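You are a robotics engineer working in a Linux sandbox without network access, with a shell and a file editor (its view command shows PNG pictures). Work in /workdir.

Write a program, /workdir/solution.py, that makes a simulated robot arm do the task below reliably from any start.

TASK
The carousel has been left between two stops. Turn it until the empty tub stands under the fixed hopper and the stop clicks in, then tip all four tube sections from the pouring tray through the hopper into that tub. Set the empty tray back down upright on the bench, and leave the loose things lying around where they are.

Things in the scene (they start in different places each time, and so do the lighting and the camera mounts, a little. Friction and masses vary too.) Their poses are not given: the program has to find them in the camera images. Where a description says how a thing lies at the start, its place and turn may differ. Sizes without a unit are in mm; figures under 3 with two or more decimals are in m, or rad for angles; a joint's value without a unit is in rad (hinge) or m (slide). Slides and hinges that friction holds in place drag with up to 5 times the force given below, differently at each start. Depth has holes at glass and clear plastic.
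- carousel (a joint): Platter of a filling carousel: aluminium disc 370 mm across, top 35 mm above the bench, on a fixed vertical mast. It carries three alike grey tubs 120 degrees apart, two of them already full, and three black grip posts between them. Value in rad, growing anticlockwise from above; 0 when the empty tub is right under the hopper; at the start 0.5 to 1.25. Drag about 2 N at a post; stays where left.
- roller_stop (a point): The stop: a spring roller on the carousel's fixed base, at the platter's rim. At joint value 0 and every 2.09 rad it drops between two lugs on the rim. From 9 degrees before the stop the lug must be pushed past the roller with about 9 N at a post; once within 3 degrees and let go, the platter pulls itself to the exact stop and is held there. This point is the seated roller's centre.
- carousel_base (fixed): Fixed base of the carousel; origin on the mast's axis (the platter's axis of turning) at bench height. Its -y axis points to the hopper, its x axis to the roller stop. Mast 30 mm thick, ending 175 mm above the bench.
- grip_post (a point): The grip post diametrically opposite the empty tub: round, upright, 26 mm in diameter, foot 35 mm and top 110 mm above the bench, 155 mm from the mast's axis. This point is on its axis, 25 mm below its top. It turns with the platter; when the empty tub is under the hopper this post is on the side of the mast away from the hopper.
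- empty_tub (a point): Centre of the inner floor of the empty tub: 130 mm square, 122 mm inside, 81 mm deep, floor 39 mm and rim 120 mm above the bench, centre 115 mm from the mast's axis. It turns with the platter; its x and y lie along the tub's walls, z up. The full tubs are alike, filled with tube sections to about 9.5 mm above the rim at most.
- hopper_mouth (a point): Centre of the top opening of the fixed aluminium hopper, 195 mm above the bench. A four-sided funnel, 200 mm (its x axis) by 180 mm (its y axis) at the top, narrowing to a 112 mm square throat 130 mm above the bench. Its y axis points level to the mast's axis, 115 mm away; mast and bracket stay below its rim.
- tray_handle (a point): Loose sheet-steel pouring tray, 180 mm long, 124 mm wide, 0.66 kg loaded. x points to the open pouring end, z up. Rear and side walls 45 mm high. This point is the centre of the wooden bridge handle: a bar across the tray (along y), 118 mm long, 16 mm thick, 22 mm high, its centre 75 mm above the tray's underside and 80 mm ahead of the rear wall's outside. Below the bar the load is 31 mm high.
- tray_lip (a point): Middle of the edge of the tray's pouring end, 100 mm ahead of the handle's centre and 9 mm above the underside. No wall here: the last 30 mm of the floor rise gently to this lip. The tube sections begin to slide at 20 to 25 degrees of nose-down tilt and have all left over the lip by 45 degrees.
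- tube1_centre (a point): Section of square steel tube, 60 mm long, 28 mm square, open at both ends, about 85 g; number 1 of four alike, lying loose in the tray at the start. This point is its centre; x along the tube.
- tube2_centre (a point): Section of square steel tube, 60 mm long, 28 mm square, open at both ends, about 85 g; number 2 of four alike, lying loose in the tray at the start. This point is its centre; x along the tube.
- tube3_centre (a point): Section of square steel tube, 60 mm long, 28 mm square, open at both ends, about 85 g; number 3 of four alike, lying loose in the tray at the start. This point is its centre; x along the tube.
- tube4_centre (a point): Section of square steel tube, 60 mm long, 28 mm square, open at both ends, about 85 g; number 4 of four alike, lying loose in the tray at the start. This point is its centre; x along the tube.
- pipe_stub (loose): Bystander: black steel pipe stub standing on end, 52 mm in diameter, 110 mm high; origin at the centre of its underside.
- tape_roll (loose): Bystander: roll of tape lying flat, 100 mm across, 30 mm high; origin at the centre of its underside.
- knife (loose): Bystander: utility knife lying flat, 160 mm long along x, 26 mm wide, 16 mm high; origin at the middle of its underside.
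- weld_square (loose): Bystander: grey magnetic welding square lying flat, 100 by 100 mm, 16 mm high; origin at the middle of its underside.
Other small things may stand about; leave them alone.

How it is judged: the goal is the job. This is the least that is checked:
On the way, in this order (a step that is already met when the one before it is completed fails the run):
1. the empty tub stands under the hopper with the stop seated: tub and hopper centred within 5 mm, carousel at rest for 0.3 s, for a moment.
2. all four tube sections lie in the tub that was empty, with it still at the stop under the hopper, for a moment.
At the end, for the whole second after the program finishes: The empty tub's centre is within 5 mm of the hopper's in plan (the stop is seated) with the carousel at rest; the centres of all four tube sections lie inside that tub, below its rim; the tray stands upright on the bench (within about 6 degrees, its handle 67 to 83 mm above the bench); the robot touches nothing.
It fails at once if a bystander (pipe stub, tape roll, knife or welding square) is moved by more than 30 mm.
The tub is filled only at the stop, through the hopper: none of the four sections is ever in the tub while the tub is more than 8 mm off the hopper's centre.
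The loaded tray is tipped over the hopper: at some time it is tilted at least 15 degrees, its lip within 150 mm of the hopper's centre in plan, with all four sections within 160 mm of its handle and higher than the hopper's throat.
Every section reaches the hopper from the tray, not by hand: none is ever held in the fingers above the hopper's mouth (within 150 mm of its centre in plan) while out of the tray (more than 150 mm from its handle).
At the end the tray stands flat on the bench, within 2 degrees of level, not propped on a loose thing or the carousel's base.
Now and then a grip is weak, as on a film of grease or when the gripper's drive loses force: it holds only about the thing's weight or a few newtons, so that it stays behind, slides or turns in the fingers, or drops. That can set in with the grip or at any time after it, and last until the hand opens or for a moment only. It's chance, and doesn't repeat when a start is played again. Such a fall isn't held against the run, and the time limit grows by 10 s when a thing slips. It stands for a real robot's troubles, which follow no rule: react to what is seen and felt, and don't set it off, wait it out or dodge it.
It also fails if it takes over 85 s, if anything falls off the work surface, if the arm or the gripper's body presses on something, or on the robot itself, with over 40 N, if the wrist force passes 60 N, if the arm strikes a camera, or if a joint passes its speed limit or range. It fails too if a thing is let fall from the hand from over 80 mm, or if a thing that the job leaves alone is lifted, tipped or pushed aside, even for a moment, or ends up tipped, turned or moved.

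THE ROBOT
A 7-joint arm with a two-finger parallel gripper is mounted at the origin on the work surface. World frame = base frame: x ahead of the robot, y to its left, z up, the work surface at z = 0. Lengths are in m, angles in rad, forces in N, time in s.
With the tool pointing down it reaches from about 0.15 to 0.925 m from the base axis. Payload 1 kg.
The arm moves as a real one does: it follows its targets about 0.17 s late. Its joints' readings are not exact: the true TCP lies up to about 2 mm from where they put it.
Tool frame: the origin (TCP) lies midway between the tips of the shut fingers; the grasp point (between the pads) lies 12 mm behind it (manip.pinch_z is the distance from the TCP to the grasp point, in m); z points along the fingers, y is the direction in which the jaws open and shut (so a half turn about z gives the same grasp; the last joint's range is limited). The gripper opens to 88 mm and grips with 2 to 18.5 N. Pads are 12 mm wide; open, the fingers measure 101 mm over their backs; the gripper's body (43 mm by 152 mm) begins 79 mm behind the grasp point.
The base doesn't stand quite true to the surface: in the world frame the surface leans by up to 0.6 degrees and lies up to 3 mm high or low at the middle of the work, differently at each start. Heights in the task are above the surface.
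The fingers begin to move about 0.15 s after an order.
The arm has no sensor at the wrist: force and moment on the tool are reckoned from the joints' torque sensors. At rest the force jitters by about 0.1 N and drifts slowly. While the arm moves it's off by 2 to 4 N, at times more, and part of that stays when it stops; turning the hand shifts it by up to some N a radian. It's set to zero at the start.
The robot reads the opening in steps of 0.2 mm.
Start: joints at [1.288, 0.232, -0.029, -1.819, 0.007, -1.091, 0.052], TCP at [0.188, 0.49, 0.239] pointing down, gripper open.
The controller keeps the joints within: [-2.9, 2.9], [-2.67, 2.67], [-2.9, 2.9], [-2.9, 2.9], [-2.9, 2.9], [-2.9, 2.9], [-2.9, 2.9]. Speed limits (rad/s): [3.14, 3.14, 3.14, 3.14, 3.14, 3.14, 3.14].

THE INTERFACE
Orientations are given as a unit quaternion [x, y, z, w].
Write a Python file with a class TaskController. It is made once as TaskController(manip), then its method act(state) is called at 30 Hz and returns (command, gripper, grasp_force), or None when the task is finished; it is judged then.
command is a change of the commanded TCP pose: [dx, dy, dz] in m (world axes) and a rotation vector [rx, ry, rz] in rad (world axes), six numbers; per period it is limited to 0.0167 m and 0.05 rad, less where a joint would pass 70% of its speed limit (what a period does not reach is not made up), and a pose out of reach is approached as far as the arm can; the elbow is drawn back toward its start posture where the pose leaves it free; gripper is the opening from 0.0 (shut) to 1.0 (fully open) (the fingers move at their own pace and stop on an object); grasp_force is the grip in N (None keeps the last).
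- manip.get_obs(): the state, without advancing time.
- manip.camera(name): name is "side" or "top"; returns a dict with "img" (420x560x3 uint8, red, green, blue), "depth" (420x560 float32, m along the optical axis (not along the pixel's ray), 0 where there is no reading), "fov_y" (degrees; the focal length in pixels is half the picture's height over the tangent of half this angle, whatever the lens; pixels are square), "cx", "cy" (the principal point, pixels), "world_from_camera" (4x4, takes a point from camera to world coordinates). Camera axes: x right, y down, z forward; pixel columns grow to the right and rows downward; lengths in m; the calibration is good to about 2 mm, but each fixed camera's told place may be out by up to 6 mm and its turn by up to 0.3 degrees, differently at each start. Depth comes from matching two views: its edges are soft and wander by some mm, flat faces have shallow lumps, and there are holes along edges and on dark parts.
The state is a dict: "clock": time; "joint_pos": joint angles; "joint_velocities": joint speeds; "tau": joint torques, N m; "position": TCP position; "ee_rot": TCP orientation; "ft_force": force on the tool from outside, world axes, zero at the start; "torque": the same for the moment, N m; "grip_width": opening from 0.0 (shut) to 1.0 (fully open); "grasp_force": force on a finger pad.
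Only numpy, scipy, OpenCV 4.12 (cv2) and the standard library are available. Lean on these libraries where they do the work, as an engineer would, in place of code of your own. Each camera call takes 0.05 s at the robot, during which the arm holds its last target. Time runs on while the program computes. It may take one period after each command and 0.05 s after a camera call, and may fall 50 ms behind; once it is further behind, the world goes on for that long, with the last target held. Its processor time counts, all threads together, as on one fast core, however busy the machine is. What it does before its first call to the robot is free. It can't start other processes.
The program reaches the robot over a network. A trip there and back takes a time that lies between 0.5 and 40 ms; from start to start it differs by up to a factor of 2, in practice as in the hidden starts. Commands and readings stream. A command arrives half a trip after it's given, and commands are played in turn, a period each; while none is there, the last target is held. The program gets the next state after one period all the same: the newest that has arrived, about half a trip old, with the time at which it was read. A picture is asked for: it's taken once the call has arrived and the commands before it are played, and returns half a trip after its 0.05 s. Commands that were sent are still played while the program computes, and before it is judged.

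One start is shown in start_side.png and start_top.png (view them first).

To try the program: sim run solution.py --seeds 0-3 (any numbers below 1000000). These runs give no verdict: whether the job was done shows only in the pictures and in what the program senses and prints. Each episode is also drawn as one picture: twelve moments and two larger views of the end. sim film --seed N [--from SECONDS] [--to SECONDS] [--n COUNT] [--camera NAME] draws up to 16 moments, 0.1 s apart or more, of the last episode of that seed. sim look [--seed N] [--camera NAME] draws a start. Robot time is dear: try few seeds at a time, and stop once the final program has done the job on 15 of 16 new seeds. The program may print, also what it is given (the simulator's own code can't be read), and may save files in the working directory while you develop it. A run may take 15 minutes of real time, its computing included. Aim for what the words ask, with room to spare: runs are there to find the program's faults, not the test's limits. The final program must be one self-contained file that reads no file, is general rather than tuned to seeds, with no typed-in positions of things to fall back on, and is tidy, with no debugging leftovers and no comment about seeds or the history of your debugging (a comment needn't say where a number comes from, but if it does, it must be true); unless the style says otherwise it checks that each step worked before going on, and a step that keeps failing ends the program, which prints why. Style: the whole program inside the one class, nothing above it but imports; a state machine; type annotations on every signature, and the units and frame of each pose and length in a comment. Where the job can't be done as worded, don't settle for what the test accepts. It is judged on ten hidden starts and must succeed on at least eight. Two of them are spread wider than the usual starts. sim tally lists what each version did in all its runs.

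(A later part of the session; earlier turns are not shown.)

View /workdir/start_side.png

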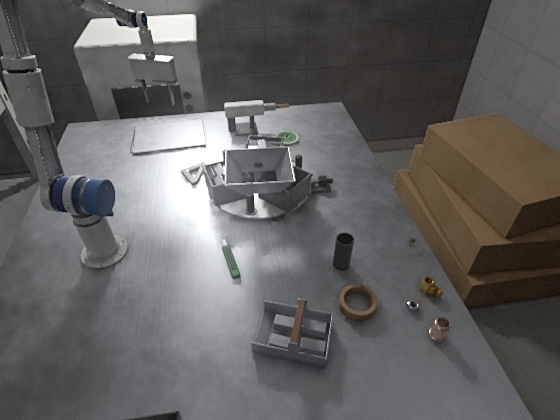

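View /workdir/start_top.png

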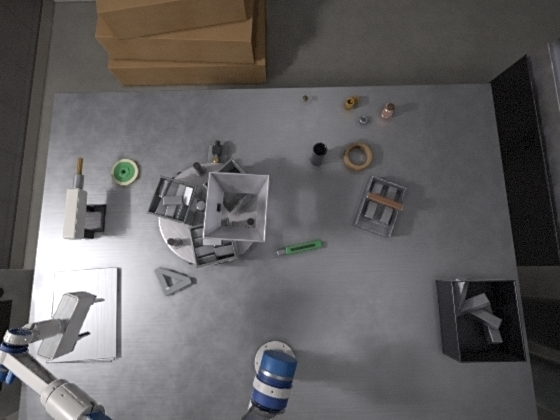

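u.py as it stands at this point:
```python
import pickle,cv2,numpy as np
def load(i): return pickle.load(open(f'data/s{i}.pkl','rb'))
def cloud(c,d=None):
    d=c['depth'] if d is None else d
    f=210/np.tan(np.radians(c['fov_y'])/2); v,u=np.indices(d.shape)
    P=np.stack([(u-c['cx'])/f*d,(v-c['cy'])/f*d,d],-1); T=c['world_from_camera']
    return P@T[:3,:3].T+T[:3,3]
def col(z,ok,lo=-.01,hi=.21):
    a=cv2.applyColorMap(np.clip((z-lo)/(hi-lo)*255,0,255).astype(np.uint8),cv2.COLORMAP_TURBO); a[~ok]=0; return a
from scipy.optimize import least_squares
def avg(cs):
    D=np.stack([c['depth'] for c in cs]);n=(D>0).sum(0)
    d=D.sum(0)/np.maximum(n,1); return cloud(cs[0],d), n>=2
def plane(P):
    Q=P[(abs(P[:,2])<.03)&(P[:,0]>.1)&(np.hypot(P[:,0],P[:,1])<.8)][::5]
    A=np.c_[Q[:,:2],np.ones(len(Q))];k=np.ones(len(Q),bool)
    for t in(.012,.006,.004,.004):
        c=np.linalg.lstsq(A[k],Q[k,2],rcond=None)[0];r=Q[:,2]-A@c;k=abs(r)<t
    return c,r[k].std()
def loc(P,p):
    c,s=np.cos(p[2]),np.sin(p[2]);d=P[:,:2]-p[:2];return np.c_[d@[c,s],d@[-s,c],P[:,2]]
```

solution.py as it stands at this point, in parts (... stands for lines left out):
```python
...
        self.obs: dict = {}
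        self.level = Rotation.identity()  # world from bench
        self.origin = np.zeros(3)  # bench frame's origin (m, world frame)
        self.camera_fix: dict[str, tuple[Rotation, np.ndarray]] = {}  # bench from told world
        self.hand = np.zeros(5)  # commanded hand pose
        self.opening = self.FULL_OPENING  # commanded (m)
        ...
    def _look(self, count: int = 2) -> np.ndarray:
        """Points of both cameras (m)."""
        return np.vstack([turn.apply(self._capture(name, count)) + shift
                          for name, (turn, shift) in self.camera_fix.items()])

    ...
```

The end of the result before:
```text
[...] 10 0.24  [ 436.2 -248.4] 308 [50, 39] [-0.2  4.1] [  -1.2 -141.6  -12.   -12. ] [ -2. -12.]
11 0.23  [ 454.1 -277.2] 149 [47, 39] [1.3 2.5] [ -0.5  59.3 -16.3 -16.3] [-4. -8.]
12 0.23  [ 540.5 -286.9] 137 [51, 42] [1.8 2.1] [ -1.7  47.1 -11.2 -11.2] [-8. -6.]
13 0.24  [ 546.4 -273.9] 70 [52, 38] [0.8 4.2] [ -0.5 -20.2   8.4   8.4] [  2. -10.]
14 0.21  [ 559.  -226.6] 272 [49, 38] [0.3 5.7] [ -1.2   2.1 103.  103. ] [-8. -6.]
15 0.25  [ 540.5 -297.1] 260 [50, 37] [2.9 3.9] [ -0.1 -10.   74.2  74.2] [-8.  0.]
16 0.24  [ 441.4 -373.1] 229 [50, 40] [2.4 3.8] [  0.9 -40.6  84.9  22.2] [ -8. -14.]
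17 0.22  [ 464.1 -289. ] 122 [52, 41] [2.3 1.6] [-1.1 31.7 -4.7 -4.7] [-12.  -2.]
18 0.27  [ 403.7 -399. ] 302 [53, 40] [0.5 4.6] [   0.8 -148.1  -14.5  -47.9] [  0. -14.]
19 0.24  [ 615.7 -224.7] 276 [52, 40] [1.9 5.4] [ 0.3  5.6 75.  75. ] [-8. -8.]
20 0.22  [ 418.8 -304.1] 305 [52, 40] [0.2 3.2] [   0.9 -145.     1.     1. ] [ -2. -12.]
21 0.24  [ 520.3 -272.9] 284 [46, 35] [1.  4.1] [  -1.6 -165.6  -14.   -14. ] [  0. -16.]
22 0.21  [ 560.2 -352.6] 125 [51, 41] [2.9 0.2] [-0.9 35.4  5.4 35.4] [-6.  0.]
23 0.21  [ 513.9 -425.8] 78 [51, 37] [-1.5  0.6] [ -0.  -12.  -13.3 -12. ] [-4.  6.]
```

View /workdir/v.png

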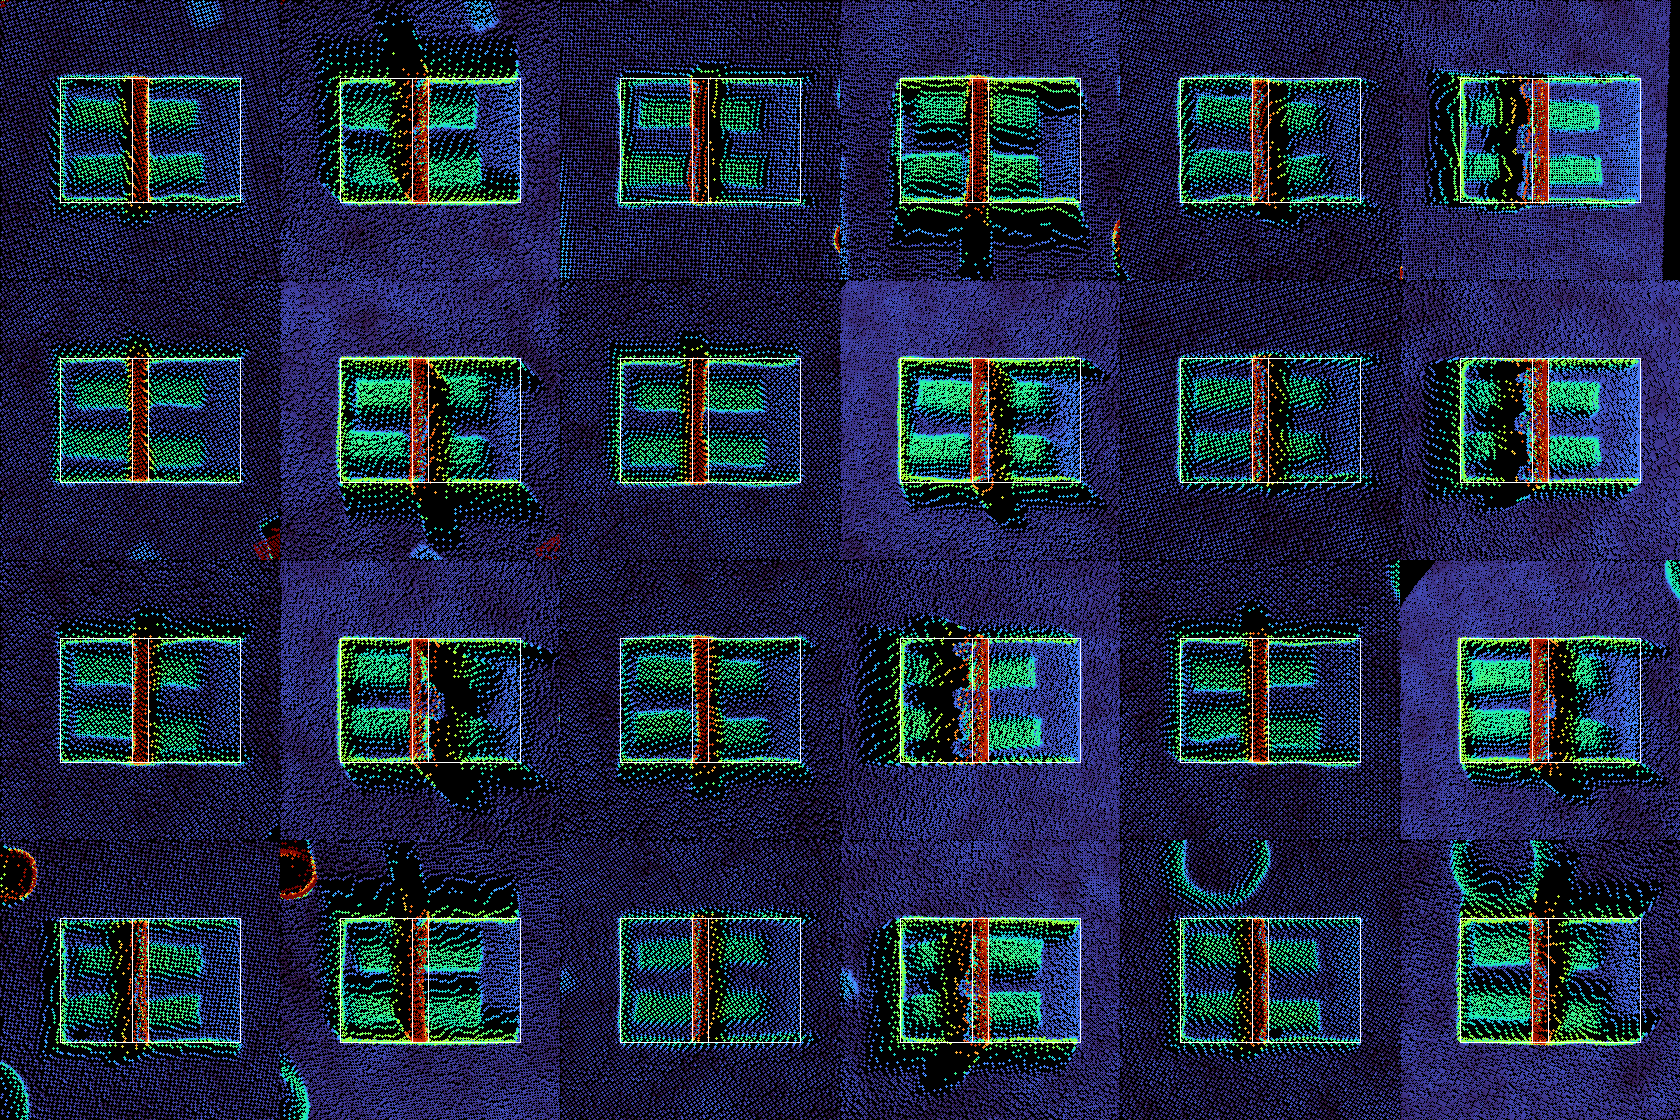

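```bash
cd /workdir; mkdir -p logs; cat > wrap.txt <<'E'

import pickle as _pk
_B=TaskController
class _M:
    def __init__(s,m,o): s.m=m;s.o=o;s.pinch_z=m.pinch_z;s.get_obs=m.get_obs
    def camera(s,n):
        c=s.m.camera(n);s.o.shots.append((s.o.obs['clock'],s.o.state,n,c));return c
class TaskController(_B):
    def __init__(s,m):
        s.shots=[];s.log=[];s.prev=None;_B.__init__(s,_M(m,s))
    def act(s,st):
        r=_B.act(s,st)
        s.log.append(dict(st,state=s.state,hand=s.hand.copy(),tcp=s._tcp(),op=s.opening))
        if s.state!=s.prev:
            s.prev=s.state;print(f"{st['clock']:.1f} {s.state} ang {np.degrees(s.angle):.1f}",end=' | ')
        if r is None:
            s.state='end';s.manip.camera('top');s.manip.camera('side')
            k=int(abs(s.shots[0][3]['world_from_camera'][0,3])*1e9)%1000000;print('KEY',k)
            _pk.dump(dict(log=s.log,shots=s.shots,v={a:getattr(s,a) for a in('level','origin','camera_fix','mast','base_yaw','tray','side','pour_yaw')}),open(f'/workdir/logs/k{k}.pkl','wb'))
        return r
E
cat > go.sh <<'E'
cat solution.py wrap.txt $2 > dev.py; sim run dev.py --seeds $1 | tee last.log | tee -a all.log
python3 - <<'P'
import re,os
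for b in open('last.log').read().split('seed ')[1:]:
    k=re.search(r'KEY (\d+)',b)
    if k: os.rename(f'logs/k{k[1]}.pkl',f'logs/s{b.split(":")[0]}.pkl')
P
E
cat > lg.py <<'E'
import pickle,sys,numpy as np
np.set_printoptions(precision=1,suppress=True,linewidth=220)
L=pickle.load(open(f'logs/s{sys.argv[1]}.pkl','rb'))['log'];a,b,n=map(float,sys.argv[2:5])
for l in [l for l in L if a<=l['clock']<=b][::int(n)]:
    print(f"{l['clock']:.2f} {l['state'][:6]}",np.round(l['tcp']*1e3).astype(int),(l['hand'][:3]-l['tcp'])*1e3,'F',l['ft_force'],'M',np.round(l['torque']*100).astype(int),f"w{l['grip_width']*88:.1f} g{l['grasp_force']:.1f}",l['joint_pos'] if len(sys.argv)>5 else '')
E
time bash go.sh 0; ls pics; python3 lg.py 0 0 90 12 j
```

```text
seed 0: ran (34.41 s, 0.28 s of it while the program computed)
  peaks (forces smoothed over 0.04 s; joint_speed as a share of its limit): {'wrist_N': 24.19, 'joint_speed': 0.67}
  printed:
    0.0 survey ang 63.8 | 0.6 grip_post ang 63.8 | 5.5 turn ang 63.8 | 9.5 check_stop ang 63.8 | 12.6 grip_tray ang 0.4 | 16.2 lift ang 0.4 | 17.4 pour ang 0.4 | 25.5 set_down ang 0.4 | 30.5 inspect ang 0.4 | Done.
    32.6 done ang 0.4 | KEY 941110
seed 0 drawn, picture: /workdir/pics/film_25_0.png
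1 run
film_25_0.png
0.00 survey [187 491 234] [0. 0. 0.] F [0. 0. 0.] M [0 0 0] w87.9 g0.0 [ 1.3  0.2 -0.  -1.8  0.  -1.1  0.1]
0.97 grip_p [200 480 236] [ 34.2 -31.3   3.2] F [-1.   0.9 -0.9] M [12  8 -1] w66.2 g0.0 [ 1.3  0.2 -0.  -1.8  0.  -1.1 -0.1]
1.37 grip_p [284 406 246] [ 53.  -50.1   5.3] F [-3.2  1.2 -1. ] M [15 49 -1] w65.0 g0.0 [ 1.1  0.2 -0.1 -1.9  0.  -1.1 -0.7]
1.77 grip_p [380 317 257] [ 30.1 -27.5   2.4] F [-4.  -0.4 -1.6] M [-4 62 -5] w65.0 g0.0 [ 0.8  0.2 -0.1 -1.9  0.  -1.1 -1.5]
2.17 grip_p [416 286 257] [ -0.5  -0.9 -33.4] F [-4.7 -0.8 -0.8] M [-10  77  -8] w65.0 g0.0 [ 0.8  0.2 -0.1 -1.8  0.  -1.1 -1.7]
2.57 grip_p [416 286 173] [ -0.4  -0.6 -35.8] F [-3.9 -1.5 -0. ] M [-25  67  -4] w65.0 g0.0 [ 0.7  0.3 -0.1 -1.9  0.  -0.9 -1.8]
2.97 grip_p [416 286 137] [-0.4 -0.7 -1.5] F [-4.6 -1.8  0.1] M [-31  77  -4] w65.0 g0.0 [ 0.7  0.3 -0.1 -2.   0.  -0.8 -1.8]
3.37 grip_p [416 285 130] [ -0.2   0.2 -11.8] F [-4.9 -2.4  0.3] M [-40  84  -2] w65.0 g0.0 [ 0.7  0.3 -0.1 -2.   0.  -0.8 -1.8]
3.77 grip_p [415 284  98] [  0.3   0.4 -15.1] F [-4.9 -1.7 -0.4] M [-28  82  -5] w65.0 g0.0 [ 0.7  0.4 -0.1 -2.   0.  -0.8 -1.8]
4.17 grip_p [415 284  74] [ 0.4  0.5 -0.3] F [-4.9 -0.7  0. ] M [-12  83  -9] w65.0 g0.0 [ 0.7  0.4 -0.1 -2.   0.  -0.7 -1.8]
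4.57 grip_p [416 285  73] [0.2 0.3 0.9] F [-4.6 -1.1 -0.1] M [-17  78  -6] w57.5 g0.0 [ 0.7  0.4 -0.1 -2.   0.  -0.7 -1.8]
4.97 grip_p [415 284  72] [0.6 0.8 1.2] F [-8.  -3.1  7.8] M [-56 139  -5] w25.7 g18.5 [ 0.7  0.4 -0.1 -2.   0.  -0.7 -1.8]
5.37 grip_p [415 284  72] [0.3 0.5 1.2] F [-6.9 -2.5  5.7] M [-47 122  -4] w25.7 g18.5 [ 0.7  0.4 -0.1 -2.   0.  -0.7 -1.8]
5.77 turn [415 284  72] [2.4 2.7 1.2] F [-6.9 -2.5  5.7] M [-49 123   5] w25.7 g18.5 [ 0.7  0.4 -0.  -2.   0.  -0.7 -1.8]
6.17 turn [420 289  72] [8.9 8.3 1.2] F [-7.8 -4.   5.8] M [-66 128  34] w25.7 g18.5 [ 0.7  0.4 -0.1 -2.   0.  -0.7 -1.7]
6.57 turn [437 303  72] [14.3  9.6  1.1] F [-8.9 -3.9  6.4] M [-61 147  34] w25.7 g18.5 [ 0.7  0.5 -0.1 -1.9  0.1 -0.7 -1.6]
6.97 turn [463 319  73] [18.3  7.5  1. ] F [-9.1 -3.   7.1] M [-49 150  34] w25.7 g18.5 [ 0.7  0.5 -0.1 -1.9  0.1 -0.8 -1.4]
7.37 turn [495 330  73] [19.7  3.3  0.8] F [-7.6 -3.3  7.3] M [-55 122  36] w25.7 g18.5 [ 0.7  0.6 -0.1 -1.8  0.1 -0.8 -1.2]
7.77 turn [528 333  73] [17.2 -0.5  0.6] F [-6.3 -1.7  7.1] M [-31  99  30] w25.7 g18.5 [ 0.7  0.6 -0.1 -1.7  0.1 -0.9 -1.1]
8.17 turn [550 331  73] [15.9 -2.3  0.7] F [-18.1  -1.8  16.6] M [-21 300  29] w25.7 g18.5 [ 0.7  0.6 -0.2 -1.6  0.1 -0.9 -0.9]
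8.57 turn [566 328  73] [ 7.7 -1.5  0.6] F [-9.1  0.1  9.3] M [  3 184 -24] w25.7 g18.4 [ 0.7  0.6 -0.1 -1.6  0.1 -0.9 -0.8]
8.97 turn [571 327  73] [ 2.2 -0.2  0.6] F [-6.9 -0.7  9.2] M [ -6 143 -32] w25.7 g18.4 [ 0.6  0.6 -0.1 -1.6  0.1 -0.9 -0.8]
9.37 turn [573 326  71] [0.4 0.4 2. ] F [-1.2  0.6 -0.2] M [10 20  0] w50.4 g0.0 [ 0.6  0.6 -0.1 -1.6  0.1 -0.9 -0.8]
9.77 check_ [571 325  85] [ 2.1  1.6 48.9] F [-1.5 -0.3 -1.2] M [-6 22  5] w65.0 g0.0 [ 0.6  0.6 -0.1 -1.6  0.1 -0.9 -0.8]
10.17 check_ [573 326 198] [ 0.1  0.3 51.3] F [-0.1  0.4 -1.3] M [ 1 -6 -2] w65.0 g0.0 [ 0.6  0.5 -0.1 -1.5  0.  -1.1 -0.8]
10.57 check_ [573 324 258] [ -4.2 -19.2   1.9] F [-0.7  1.2 -0.6] M [15 10 -2] w65.0 g0.0 [ 0.6  0.5 -0.1 -1.5  0.  -1.2 -0.7]
10.97 check_ [559 261 259] [-11.9 -61.6   1.4] F [-0.2  1.3 -0.9] M [15 -1 -4] w65.0 g0.0 [ 0.5  0.4 -0.1 -1.6  0.  -1.2 -0.9]
11.37 check_ [531 124 259] [-17.2 -81.2   0.9] F [-2.1  0.4  0.1] M [ 7 36  2] w65.0 g0.0 [ 0.4  0.3 -0.1 -1.7  0.  -1.2 -1.3]
11.77 check_ [498 -36 259] [-15.8 -72.5   0.8] F [-2.6  0.8 -0.8] M [15 39 -3] w65.0 g0.0 [ 0.1  0.2 -0.2 -1.8  0.  -1.1 -1.7]
12.17 check_ [ 470 -163  259] [ -7.1 -38.3   0.8] F [-3.3  0.2 -1.4] M [ 5 50 -2] w65.0 g0.0 [-0.1  0.2 -0.2 -1.8  0.1 -1.1 -2.2]
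12.57 check_ [ 459 -213  259] [ 1.3 -0.8  0.8] F [-2.4  0.6 -0.4] M [10 38 -3] w65.0 g0.0 [-0.2  0.2 -0.2 -1.8  0.1 -1.1 -2.3]
13.19 grip_t [ 462 -214  234] [ -1.2   0.9 -51.5] F [-3.1 -0.1  1. ] M [-3 55  0] w55.3 g0.0 [-0.2  0.2 -0.2 -1.8  0.1 -1.1 -2.3]
13.59 grip_t [ 460 -214  129] [ -0.1   0.3 -23.7] F [-2.5 -0.8 -0.1] M [-12  44   3] w55.1 g0.0 [-0.2  0.4 -0.2 -1.9  0.1 -0.8 -2.3]
13.99 grip_t [ 461 -214  104] [-0.2  0.5  0.3] F [-3.4  0.4  0.4] M [ 8 60 -3] w55.1 g0.0 [-0.3  0.4 -0.1 -2.   0.1 -0.8 -2.3]
14.39 grip_t [ 460 -214   94] [ -0.    0.  -17.1] F [-3.4 -0.6  0.3] M [-10  59   1] w55.1 g0.0 [-0.3  0.4 -0.1 -2.   0.1 -0.8 -2.3]
14.79 grip_t [ 460 -213   63] [ 0.8 -0.3 -2. ] F [-3.  -0.1 -0.6] M [-2 49  0] w55.1 g0.0 [-0.3  0.4 -0.1 -2.   0.1 -0.7 -2.3]
15.19 grip_t [ 460 -213   61] [ 0.5 -0.1  0.9] F [-3.2 -0.4  0.1] M [-8 56  1] w52.0 g0.0 [-0.3  0.4 -0.1 -2.   0.1 -0.7 -2.3]
15.59 grip_t [ 460 -213   60] [ 0.5 -0.2  1.3] F [-2.7 -1.  -2.1] M [-15  42  -1] w15.8 g18.5 [-0.3  0.4 -0.1 -2.   0.1 -0.7 -2.3]
15.99 grip_t [ 459 -213   60] [ 1.  -0.5  1.3] F [-2.8 -0.4 -4.8] M [-5 42  1] w15.8 g18.5 [-0.3  0.4 -0.1 -2.   0.1 -0.7 -2.3]
16.39 lift [ 458 -213   62] [ 1.9 -0.7 18.8] F [-3.4 -0.4 -7.8] M [-8 55  1] w15.8 g18.5 [-0.3  0.4 -0.1 -2.   0.1 -0.7 -2.3]
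16.79 lift [ 459 -213  122] [ 1.3 -0.9 54.5] F [-3.  -0.3 -9.1] M [-6 41  0] w15.8 g18.5 [-0.3  0.4 -0.1 -2.   0.  -0.8 -2.3]
17.19 lift [ 459 -213  228] [ 1.1 -0.3 40.7] F [-3.   0.5 -7.8] M [10 45 -3] w15.8 g18.5 [-0.3  0.2 -0.1 -1.9  0.  -1.1 -2.3]
17.59 pour [ 459 -213  280] [0.9 2.2 2.6] F [-4.1 -1.2 -8.8] M [-22  59   6] w15.8 g18.5 [-0.3  0.2 -0.1 -1.8  0.  -1.2 -2.3]
17.99 pour [ 461 -203  282] [-0.8 11.3  0.3] F [-2.3 -0.2 -6.2] M [-4 43  3] w15.8 g18.5 [-0.3  0.2 -0.1 -1.8  0.  -1.2 -2.1]
18.39 pour [ 460 -176  282] [-0.7 17.7  0.3] F [-0.9 -0.8 -6.7] M [-13  15   6] w15.8 g18.5 [-0.2  0.1 -0.1 -1.8  0.  -1.2 -1.7]
18.79 pour [ 459 -138  282] [-0.8 19.3  0.2] F [ 1.2 -0.3 -7.1] M [ -5 -20  -4] w15.8 g18.5 [-0.2  0.1 -0.1 -1.8  0.  -1.2 -1.1]
19.19 pour [ 458 -100  282] [-0.6 15.8  0.2] F [ 1.3 -1.6 -7.4] M [-32 -23  -7] w15.8 g18.5 [-0.1  0.1 -0.1 -1.9  0.  -1.2 -0.5]
19.59 pour [457 -73 282] [0.  9.5 0.1] F [ 3.7 -2.7 -6.7] M [-45 -64 -23] w15.8 g18.5 [-0.   0.1 -0.1 -1.9  0.  -1.2  0. ]
19.99 pour [456 -61 282] [0.3 1.5 0.3] F [ 3.1 -4.4 -6.3] M [-74 -53 -24] w15.8 g18.5 [ 0.   0.1 -0.1 -1.9  0.  -1.2  0.2]
20.39 pour [456 -59 283] [1.1 1.8 1.4] F [ 3.1 -5.  -6.7] M [-81 -56 -24] w15.8 g18.5 [ 0.   0.1 -0.1 -1.9 -0.  -1.2  0.2]
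20.79 pour [457 -54 285] [2.  3.2 2.1] F [ 3.2 -4.4 -6.7] M [-57 -62 -17] w15.8 g18.5 [ 0.1  0.1 -0.1 -1.9 -0.1 -1.2  0.3]
21.19 pour [460 -46 287] [2.1 4.8 1.8] F [ 2.6 -4.6 -6.6] M [-42 -58  -8] w15.8 g18.5 [ 0.1  0.1 -0.  -1.9 -0.2 -1.2  0.5]
21.59 pour [464 -34 289] [2.3 6.  2.3] F [ 3.3 -4.9 -8.2] M [-21 -75   3] w15.8 g18.5 [ 0.2  0.2 -0.  -1.9 -0.3 -1.3  0.6]
21.99 pour [468 -20 295] [2.5 7.  4.2] F [ 2.  -5.1 -7.1] M [-11 -58  10] w15.8 g18.5 [ 0.3  0.2 -0.  -1.8 -0.4 -1.4  0.7]
22.39 pour [473  -4 301] [1.8 4.9 2.4] F [ 2.8 -4.3 -4.1] M [ -2 -64  24] w15.8 g18.5 [ 0.4  0.3  0.  -1.8 -0.5 -1.5  0.8]
22.79 pour [476   7 304] [1.7 4.3 1.5] F [ 3.4 -4.7 -4.5] M [ 10 -73  37] w15.8 g18.5 [ 0.4  0.3 -0.  -1.8 -0.6 -1.6  0.8]
23.19 pour [479  14 305] [1.  1.7 1.1] F [ 2.  -5.4 -4.4] M [  9 -54  29] w15.8 g18.5 [ 0.5  0.4 -0.  -1.8 -0.6 -1.7  0.9]
23.59 pour [479  16 306] [0.4 0.1 0.4] F [ 2.7 -5.4 -4.1] M [  9 -60  37] w15.8 g18.5 [ 0.5  0.4 -0.1 -1.7 -0.6 -1.7  0.9]
23.99 pour [479  16 306] [ 0.4 -0.5  0.5] F [ 2.4 -5.5 -4.4] M [ 10 -58  35] w15.8 g18.5 [ 0.5  0.4 -0.1 -1.7 -0.6 -1.7  0.9]
24.39 pour [477  10 303] [ -4.1 -14.4  -1.5] F [ 2.9 -4.8 -3.4] M [ -1 -65  34] w15.8 g18.5 [ 0.5  0.4 -0.1 -1.8 -0.6 -1.6  0.8]
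24.79 pour [468 -21 294] [ -4.3 -16.7  -4.2] F [ 2.5 -3.3 -3.5] M [ -5 -58  12] w15.8 g18.5 [ 0.4  0.2 -0.1 -1.8 -0.4 -1.4  0.7]
25.19 pour [458 -50 286] [-0.7 -7.4 -2.3] F [ 2.9 -3.7 -4.7] M [-48 -55  -9] w15.8 g18.5 [ 0.2  0.1 -0.2 -1.9 -0.1 -1.2  0.4]
25.59 set_do [455 -62 282] [-2.1 -6.8  0.2] F [ 3.3 -4.1 -3. ] M [-67 -57 -24] w15.8 g18.5 [ 0.1  0.1 -0.2 -1.9  0.  -1.2  0.2]
25.99 set_do [440 -99 282] [-19.3 -46.6   0.7] F [ 2.9 -3.4 -2.2] M [-56 -53 -21] w15.8 g18.5 [ 0.   0.1 -0.2 -1.9  0.  -1.2  0.1]
26.39 set_do [ 395 -201  282] [-22.4 -56.1   0.7] F [ 2.4 -4.1 -3.5] M [-70 -40 -20] w15.8 g18.5 [-0.1  0.1 -0.3 -1.9  0.  -1.2 -0.1]
26.79 set_do [ 353 -299  282] [-10.9 -29.1   0.7] F [ 3.4 -4.6 -3.7] M [-78 -59 -26] w15.8 g18.5 [-0.3  0.1 -0.3 -1.8  0.1 -1.2 -0.4]
27.19 set_do [ 340 -333  279] [ -0.1  -0.  -23.9] F [ 3.4 -3.8 -2.9] M [-64 -57 -21] w15.8 g18.5 [-0.4  0.2 -0.3 -1.8  0.1 -1.2 -0.5]
27.59 set_do [ 341 -333  206] [ -0.7  -0.  -53.9] F [ 2.5 -3.6 -2.7] M [-61 -44 -20] w15.8 g18.5 [-0.5  0.2 -0.3 -1.9  0.1 -1.  -0.5]
27.99 set_do [ 340 -333  108] [  0.   -0.7 -21.6] F [ 2.3 -4.4 -3.5] M [-74 -39 -21] w15.8 g18.5 [-0.5  0.4 -0.2 -2.   0.1 -0.8 -0.5]
28.39 set_do [ 340 -333   86] [0.1 0.  0.3] F [ 3.1 -4.  -3.3] M [-70 -53 -24] w15.8 g18.5 [-0.5  0.4 -0.2 -2.   0.1 -0.7 -0.5]
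28.79 set_do [ 340 -333   85] [ 0.3 -0.1 -2.9] F [ 3.4 -3.7 -3.2] M [-63 -57 -24] w15.8 g18.5 [-0.6  0.4 -0.2 -2.1  0.1 -0.7 -0.5]
29.19 set_do [ 340 -333   76] [ 0.3 -0.1 -5.9] F [ 3.  -4.6 -3.1] M [-78 -52 -25] w15.8 g18.5 [-0.6  0.4 -0.2 -2.1  0.1 -0.7 -0.5]
29.59 set_do [ 340 -333   64] [ 0.4 -0.1 -4.6] F [ 2.2 -4.1 -3.7] M [-73 -37 -19] w15.8 g18.5 [-0.6  0.4 -0.1 -2.1  0.1 -0.7 -0.5]
29.99 set_do [ 340 -334   60] [-0.2  0.7  0. ] F [ 1.8 -1.8  5.4] M [-42 -21 -22] w15.8 g18.5 [-0.6  0.4 -0.1 -2.1  0.1 -0.7 -0.5]
30.39 set_do [ 340 -334   59] [0.2 0.2 0.8] F [ 3.5 -4.  -0.7] M [-69 -58 -24] w40.5 g0.0 [-0.6  0.4 -0.1 -2.1  0.1 -0.7 -0.5]
30.79 inspec [ 338 -332   73] [ 2.2 -1.6 47.8] F [ 3.3 -4.  -0.9] M [-72 -56 -24] w55.1 g0.0 [-0.6  0.4 -0.1 -2.1  0.1 -0.7 -0.5]
31.19 inspec [ 340 -333  187] [-0.1 -0.4 56.4] F [ 3.2 -4.1 -1.2] M [-75 -50 -24] w55.1 g0.0 [-0.6  0.2 -0.1 -2.   0.  -1.  -0.5]
31.59 inspec [ 338 -334  258] [-20.6 -13.4   2.3] F [ 2.7 -4.3 -0.4] M [-78 -44 -22] w55.1 g0.0 [-0.6  0.1 -0.1 -1.9  0.  -1.1 -0.4]
31.99 inspec [ 269 -378  260] [-56.6 -33.9   0.1] F [ 3.3 -4.9 -0.4] M [-84 -54 -28] w55.1 g0.0 [-0.7  0.1 -0.2 -1.9  0.  -1.1 -0.3]
32.39 inspec [ 169 -438  260] [-18.6 -12.4   0.1] F [ 1.7 -6.5 -0.7] M [-109  -29  -32] w55.1 g0.0 [-0.9  0.2 -0.3 -1.9  0.1 -1.1 -0.1]

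real	0m58.500s
user	0m0.070s
sys	0m0.016s
```

View /workdir/pics/film_25_0.png

```bash
cd /workdir; sim film --seed 0 --from 21 --to 23.2 --n 12 --camera side; python3 lg.py 0 7.8 9.3 2
```

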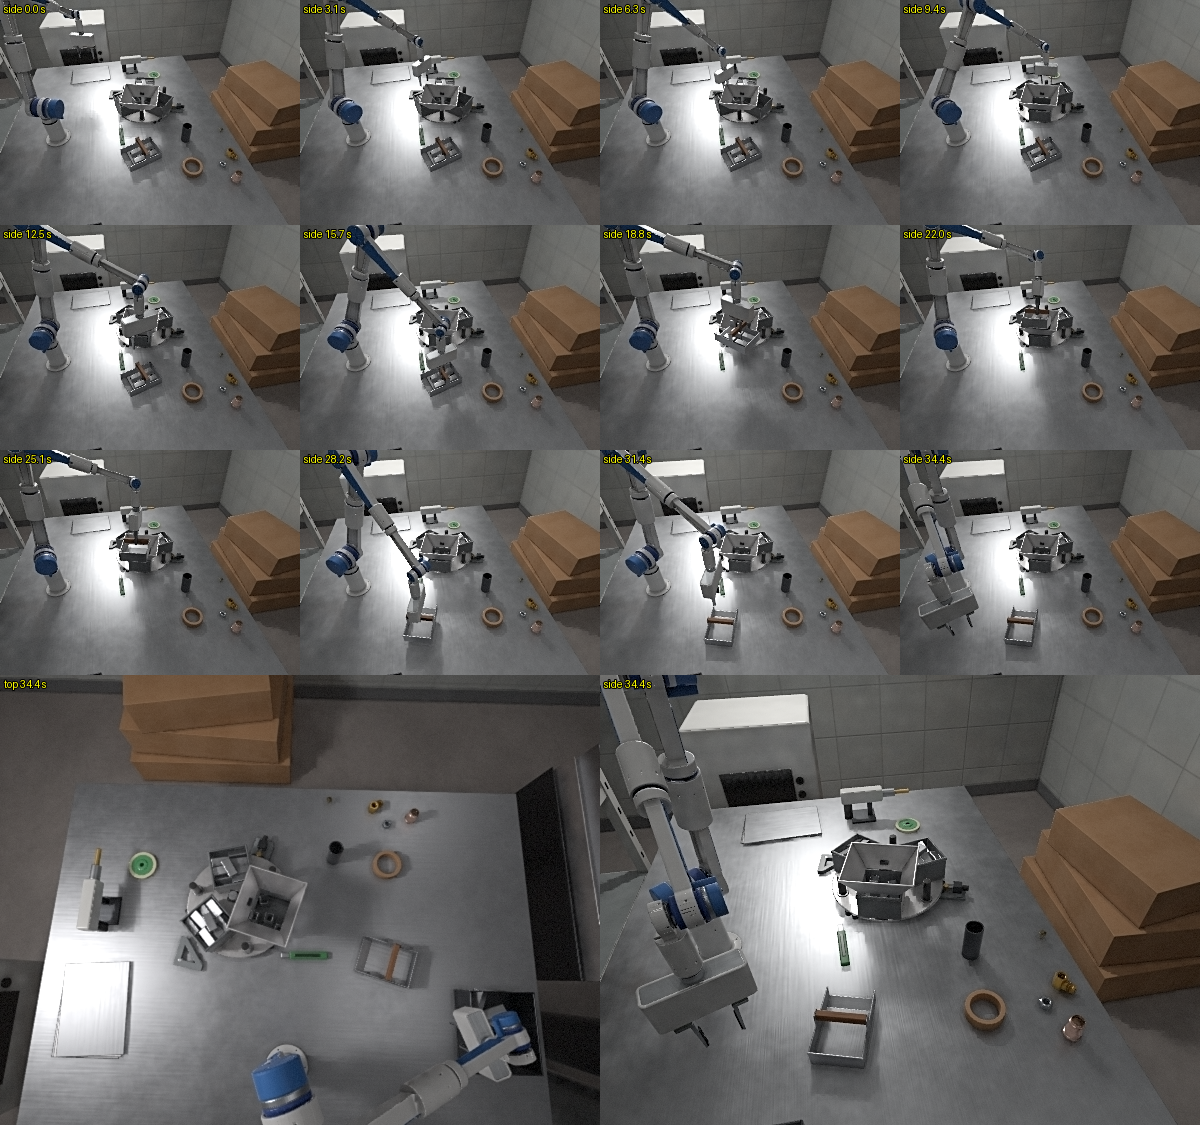

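```text
picture: /workdir/pics/part_0_0.png
7.80 turn [530 333  73] [16.9 -0.8  0.6] F [-6.8 -1.8  7.3] M [-32 108  31] w25.7 g18.5 
7.87 turn [535 333  73] [16.1 -1.2  0.6] F [-6.4 -2.1  8. ] M [-35 102  31] w25.7 g18.5 
7.93 turn [540 333  73] [15.3 -1.5  0.6] F [-6.3 -2.   7. ] M [-36  97  31] w25.7 g18.5 
8.00 turn [544 332  73] [14.4 -1.8  0.6] F [-7.1 -2.2  8. ] M [-39 116  35] w25.7 g18.5 
8.07 turn [548 332  73] [13.5 -1.9  0.6] F [-6.6 -1.9  7.9] M [-33 103  32] w25.7 g18.5 
8.13 turn [550 332  73] [14.7 -2.1  0.7] F [-14.4  -1.5  14. ] M [-24 243  28] w25.7 g18.5 
8.20 turn [550 331  73] [16.8 -2.5  0.8] F [-19.4  -2.6  17.7] M [-32 321  31] w25.7 g18.5 
8.27 turn [552 331  73] [16.4 -2.7  0.7] F [-17.8  -3.   15.7] M [-40 297  34] w25.7 g18.4 
8.33 turn [556 330  73] [14.4 -2.6  0.7] F [-14.6  -2.8  14.2] M [-38 264  19] w25.7 g18.4 
8.40 turn [559 330  73] [12.3 -2.4  0.7] F [-13.4  -1.4  12.1] M [-22 246   0] w25.7 g18.4 
8.47 turn [562 329  73] [10.4 -2.   0.7] F [-11.1  -1.2  10.8] M [-18 212 -16] w25.7 g18.4 
8.53 turn [565 328  73] [ 8.6 -1.7  0.7] F [-9.4 -0.3  9.7] M [ -2 188 -28] w25.7 g18.4 
8.60 turn [567 328  73] [ 6.7 -1.3  0.6] F [-8.  -0.6  8.1] M [ -5 163 -27] w25.7 g18.4 
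8.67 turn [568 328  73] [ 5.1 -0.9  0.6] F [-7.6  0.3  7.4] M [  7 158 -25] w25.7 g18.4 
8.73 turn [569 327  73] [ 4.1 -0.6  0.6] F [-6.6  0.2  7.4] M [  7 140 -30] w25.7 g18.4 
8.80 turn [570 327  73] [ 3.4 -0.5  0.6] F [-7.  -0.2  9.9] M [  2 146 -34] w25.7 g18.4 
8.87 turn [571 327  73] [ 2.7 -0.3  0.6] F [-6.5 -0.1 10.4] M [ 10 136 -36] w25.7 g18.4 
8.93 turn [571 327  73] [ 2.3 -0.2  0.6] F [-6.8 -0.1  9.4] M [  3 138 -30] w25.7 g18.4 
9.00 turn [571 327  73] [ 2.  -0.2  0.6] F [-6.9 -0.8  9. ] M [ -8 140 -30] w25.7 g18.4 
9.07 turn [572 327  73] [ 1.7 -0.1  0.6] F [-6.9 -1.2  8.6] M [-15 141 -30] w25.7 g18.4 
9.13 turn [572 327  73] [ 1.5 -0.   0.6] F [-7.  -0.9  8.6] M [-11 142 -31] w25.7 g18.4 
9.20 turn [572 327  73] [ 1.5 -0.1  0.6] F [-7.2 -0.   7. ] M [  1 129   0] w25.9 g5.3 
9.27 turn [573 327  72] [ 0.3 -0.2  1.2] F [-2.   0.5  0.4] M [ 8 36  3] w33.2 g0.0
```

View /workdir/pics/part_0_0.png

```bash
cd /workdir; time bash go.sh 1-8; cat > ends.py <<'E'
from u import *
import sys
out=[]
for i in sys.argv[1:]:
    D=pickle.load(open(f'logs/s{i}.pkl','rb'));c=D['shots'][-2][3];v=D['v'];r,sh=v['camera_fix']['top']
    P=(r.apply(cloud(c).reshape(-1,3))+sh).reshape(420,560,3);h=v['mast']+.115*np.array([np.sin(v['base_yaw']),-np.cos(v['base_yaw'])])
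    q=np.linalg.inv(c['world_from_camera'])@np.r_[h,.13,1];f=210/np.tan(np.radians(c['fov_y'])/2);x,y=int(q[0]/q[2]*f+c['cx']),int(q[1]/q[2]*f+c['cy'])
    im=(255*(c['img'][:,:,::-1]/255)**.7).astype(np.uint8)
    z=np.vstack([cv2.resize(a[y-28:y+28,x-28:x+28],(168,168),interpolation=cv2.INTER_CUBIC) for a in (im,col(P[...,2],c['depth']>0,.03,.15))])
    t=np.hstack([cv2.resize(im[100:340,140:480],(476,336)),z]);cv2.putText(t,i,(5,20),0,.7,(0,255,255),2);out.append(t)
while len(out)%3: out.append(out[0]*0)
cv2.imwrite('v.png',np.vstack([np.hstack(out[k:k+3]) for k in range(0,len(out),3)]))
E
python3 ends.py 0 1 2 3 4 5 6 7 8
```

View /workdir/v.png

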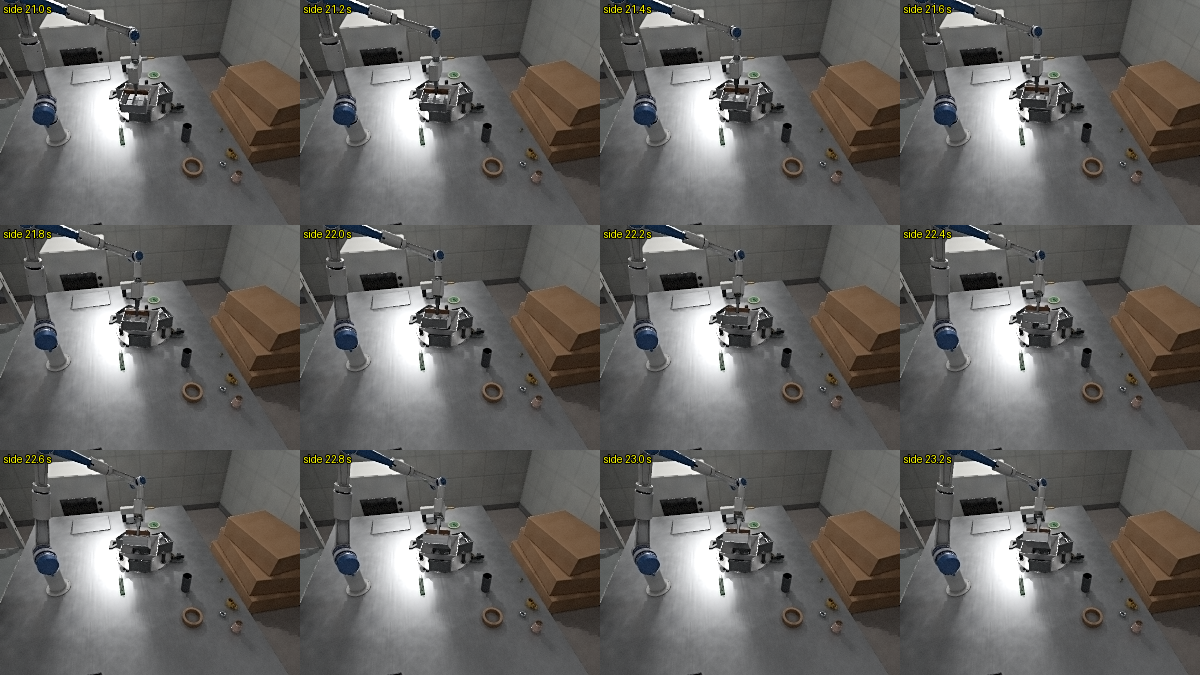

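```text
seed 1: ran (36.01 s, 0.23 s of it while the program computed)
  peaks (forces smoothed over 0.04 s; joint_speed as a share of its limit): {'wrist_N': 25.74, 'joint_speed': 0.62}
  printed:
    0.0 survey ang 41.2 | 0.7 grip_post ang 41.2 | 5.8 turn ang 41.2 | 8.8 check_stop ang 41.2 | 13.9 grip_tray ang 1.1 | 17.5 lift ang 1.1 | 18.8 pour ang 1.1 | 26.6 set_down ang 1.1 | 31.6 inspect ang 1.1 | Done.
    34.3 done ang 1.0 | KEY 397524
seed 2: ran (37.97 s, 0.19 s of it while the program computed)
  peaks (forces smoothed over 0.04 s; joint_speed as a share of its limit): {'wrist_N': 15.04, 'joint_speed': 0.62}
  printed:
    0.0 survey ang 54.9 | 0.6 grip_post ang 54.9 | 5.8 turn ang 54.9 | 9.4 check_stop ang 54.9 | 15.6 grip_tray ang 0.4 | 19.2 lift ang 0.4 | 20.4 pour ang 0.4 | 29.4 set_down ang 0.4 | 34.1 inspect ang 0.4 | Done.
    36.3 done ang 0.6 | KEY 700065
seed 3: ran (33.78 s, 0.18 s of it while the program computed)
  peaks (forces smoothed over 0.04 s; joint_speed as a share of its limit): {'wrist_N': 19.58, 'joint_speed': 0.62}
  printed:
    0.0 survey ang 32.0 | 0.6 grip_post ang 32.0 | 5.6 turn ang 32.0 | 8.3 check_stop ang 32.0 | 12.4 grip_tray ang -0.5 | 16.0 lift ang -0.5 | 17.2 pour ang -0.5 | 24.1 set_down ang -0.5 | 29.5 inspect ang -0.5 | Done.
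    32.0 done ang -0.3 | KEY 127515
seed 4: ran (33.25 s, 0.33 s of it while the program computed)
  peaks (forces smoothed over 0.04 s; joint_speed as a share of its limit): {'wrist_N': 19.39, 'joint_speed': 0.62}
  printed:
    0.0 survey ang 54.7 | 0.6 grip_post ang 54.7 | 5.8 turn ang 54.7 | 9.3 check_stop ang 54.7 | 12.8 grip_tray ang -0.0 | 16.4 lift ang -0.0 | 17.7 pour ang -0.0 | 24.6 set_down ang -0.0 | 28.8 inspect ang -0.0 | Done.
    31.4 done ang 0.1 | KEY 240181
seed 5: ran (36.51 s, 0.08 s of it while the program computed)
  peaks (forces smoothed over 0.04 s; joint_speed as a share of its limit): {'wrist_N': 21.95, 'joint_speed': 0.5}
  printed:
    0.0 survey ang 29.0 | 0.6 grip_post ang 29.0 | 5.7 turn ang 29.0 | 8.2 check_stop ang 29.0 | 14.1 grip_tray ang 1.7 | 17.7 lift ang 1.7 | 19.0 pour ang 1.7 | 27.6 set_down ang 1.7 | 32.6 inspect ang 1.7 | Done.
    34.9 done ang 1.7 | KEY 157578
seed 6: ran (33.91 s, 0.26 s of it while the program computed)
  peaks (forces smoothed over 0.04 s; joint_speed as a share of its limit): {'wrist_N': 21.11, 'joint_speed': 0.67}
  printed:
    0.0 survey ang 62.0 | 0.6 grip_post ang 62.0 | 5.7 turn ang 62.0 | 9.5 check_stop ang 62.0 | 13.3 grip_tray ang 0.3 | 16.9 lift ang 0.3 | 18.1 pour ang 0.3 | 24.8 set_down ang 0.3 | 29.8 inspect ang 0.3 | Done.
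    32.1 done ang 0.2 | KEY 603173
seed 7: ran (47.51 s, 0.17 s of it while the program computed)
  peaks (forces smoothed over 0.04 s; joint_speed as a share of its limit): {'wrist_N': 24.82, 'joint_speed': 0.61}
  printed:
    0.0 survey ang 41.2 | 0.6 grip_post ang 41.2 | 5.5 turn ang 41.2 | 8.5 check_stop ang 41.2 | The platter is 2.0 degrees off the stop.
    11.9 grip_post ang 2.0 | 18.1 turn ang 2.0 | 19.6 check_stop ang 2.0 | 23.1 grip_tray ang 0.6 | 26.7 lift ang 0.6 | 27.9 pour ang 0.6 | 35.9 set_down ang 0.6 | 41.7 inspect ang 0.6 | Done.
    45.7 done ang 0.6 | KEY 67237
seed 8: ran (35.78 s, 0.23 s of it while the program computed)
  peaks (forces smoothed over 0.04 s; joint_speed as a share of its limit): {'wrist_N': 19.95, 'joint_speed': 0.39}
  printed:
    0.0 survey ang 65.7 | 0.6 grip_post ang 65.7 | 5.9 turn ang 65.7 | 9.9 check_stop ang 65.7 | 13.4 grip_tray ang 1.8 | 17.0 lift ang 1.8 | 18.2 pour ang 1.8 | 25.4 set_down ang 1.8 | 31.4 inspect ang 1.8 | Done.
    34.1 done ang 1.7 | KEY 507948
seed 1 drawn, picture: /workdir/pics/film_33_1.png
seed 2 drawn, picture: /workdir/pics/film_33_2.png
seed 3 drawn, picture: /workdir/pics/film_33_3.png
seed 4 drawn, picture: /workdir/pics/film_33_4.png
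seed 5 drawn, picture: /workdir/pics/film_33_5.png
seed 6 drawn, picture: /workdir/pics/film_33_6.png
seed 7 drawn, picture: /workdir/pics/film_33_7.png
seed 8 drawn, picture: /workdir/pics/film_33_8.png
8 run

real	2m0.639s
user	0m0.088s
sys	0m0.036s
```

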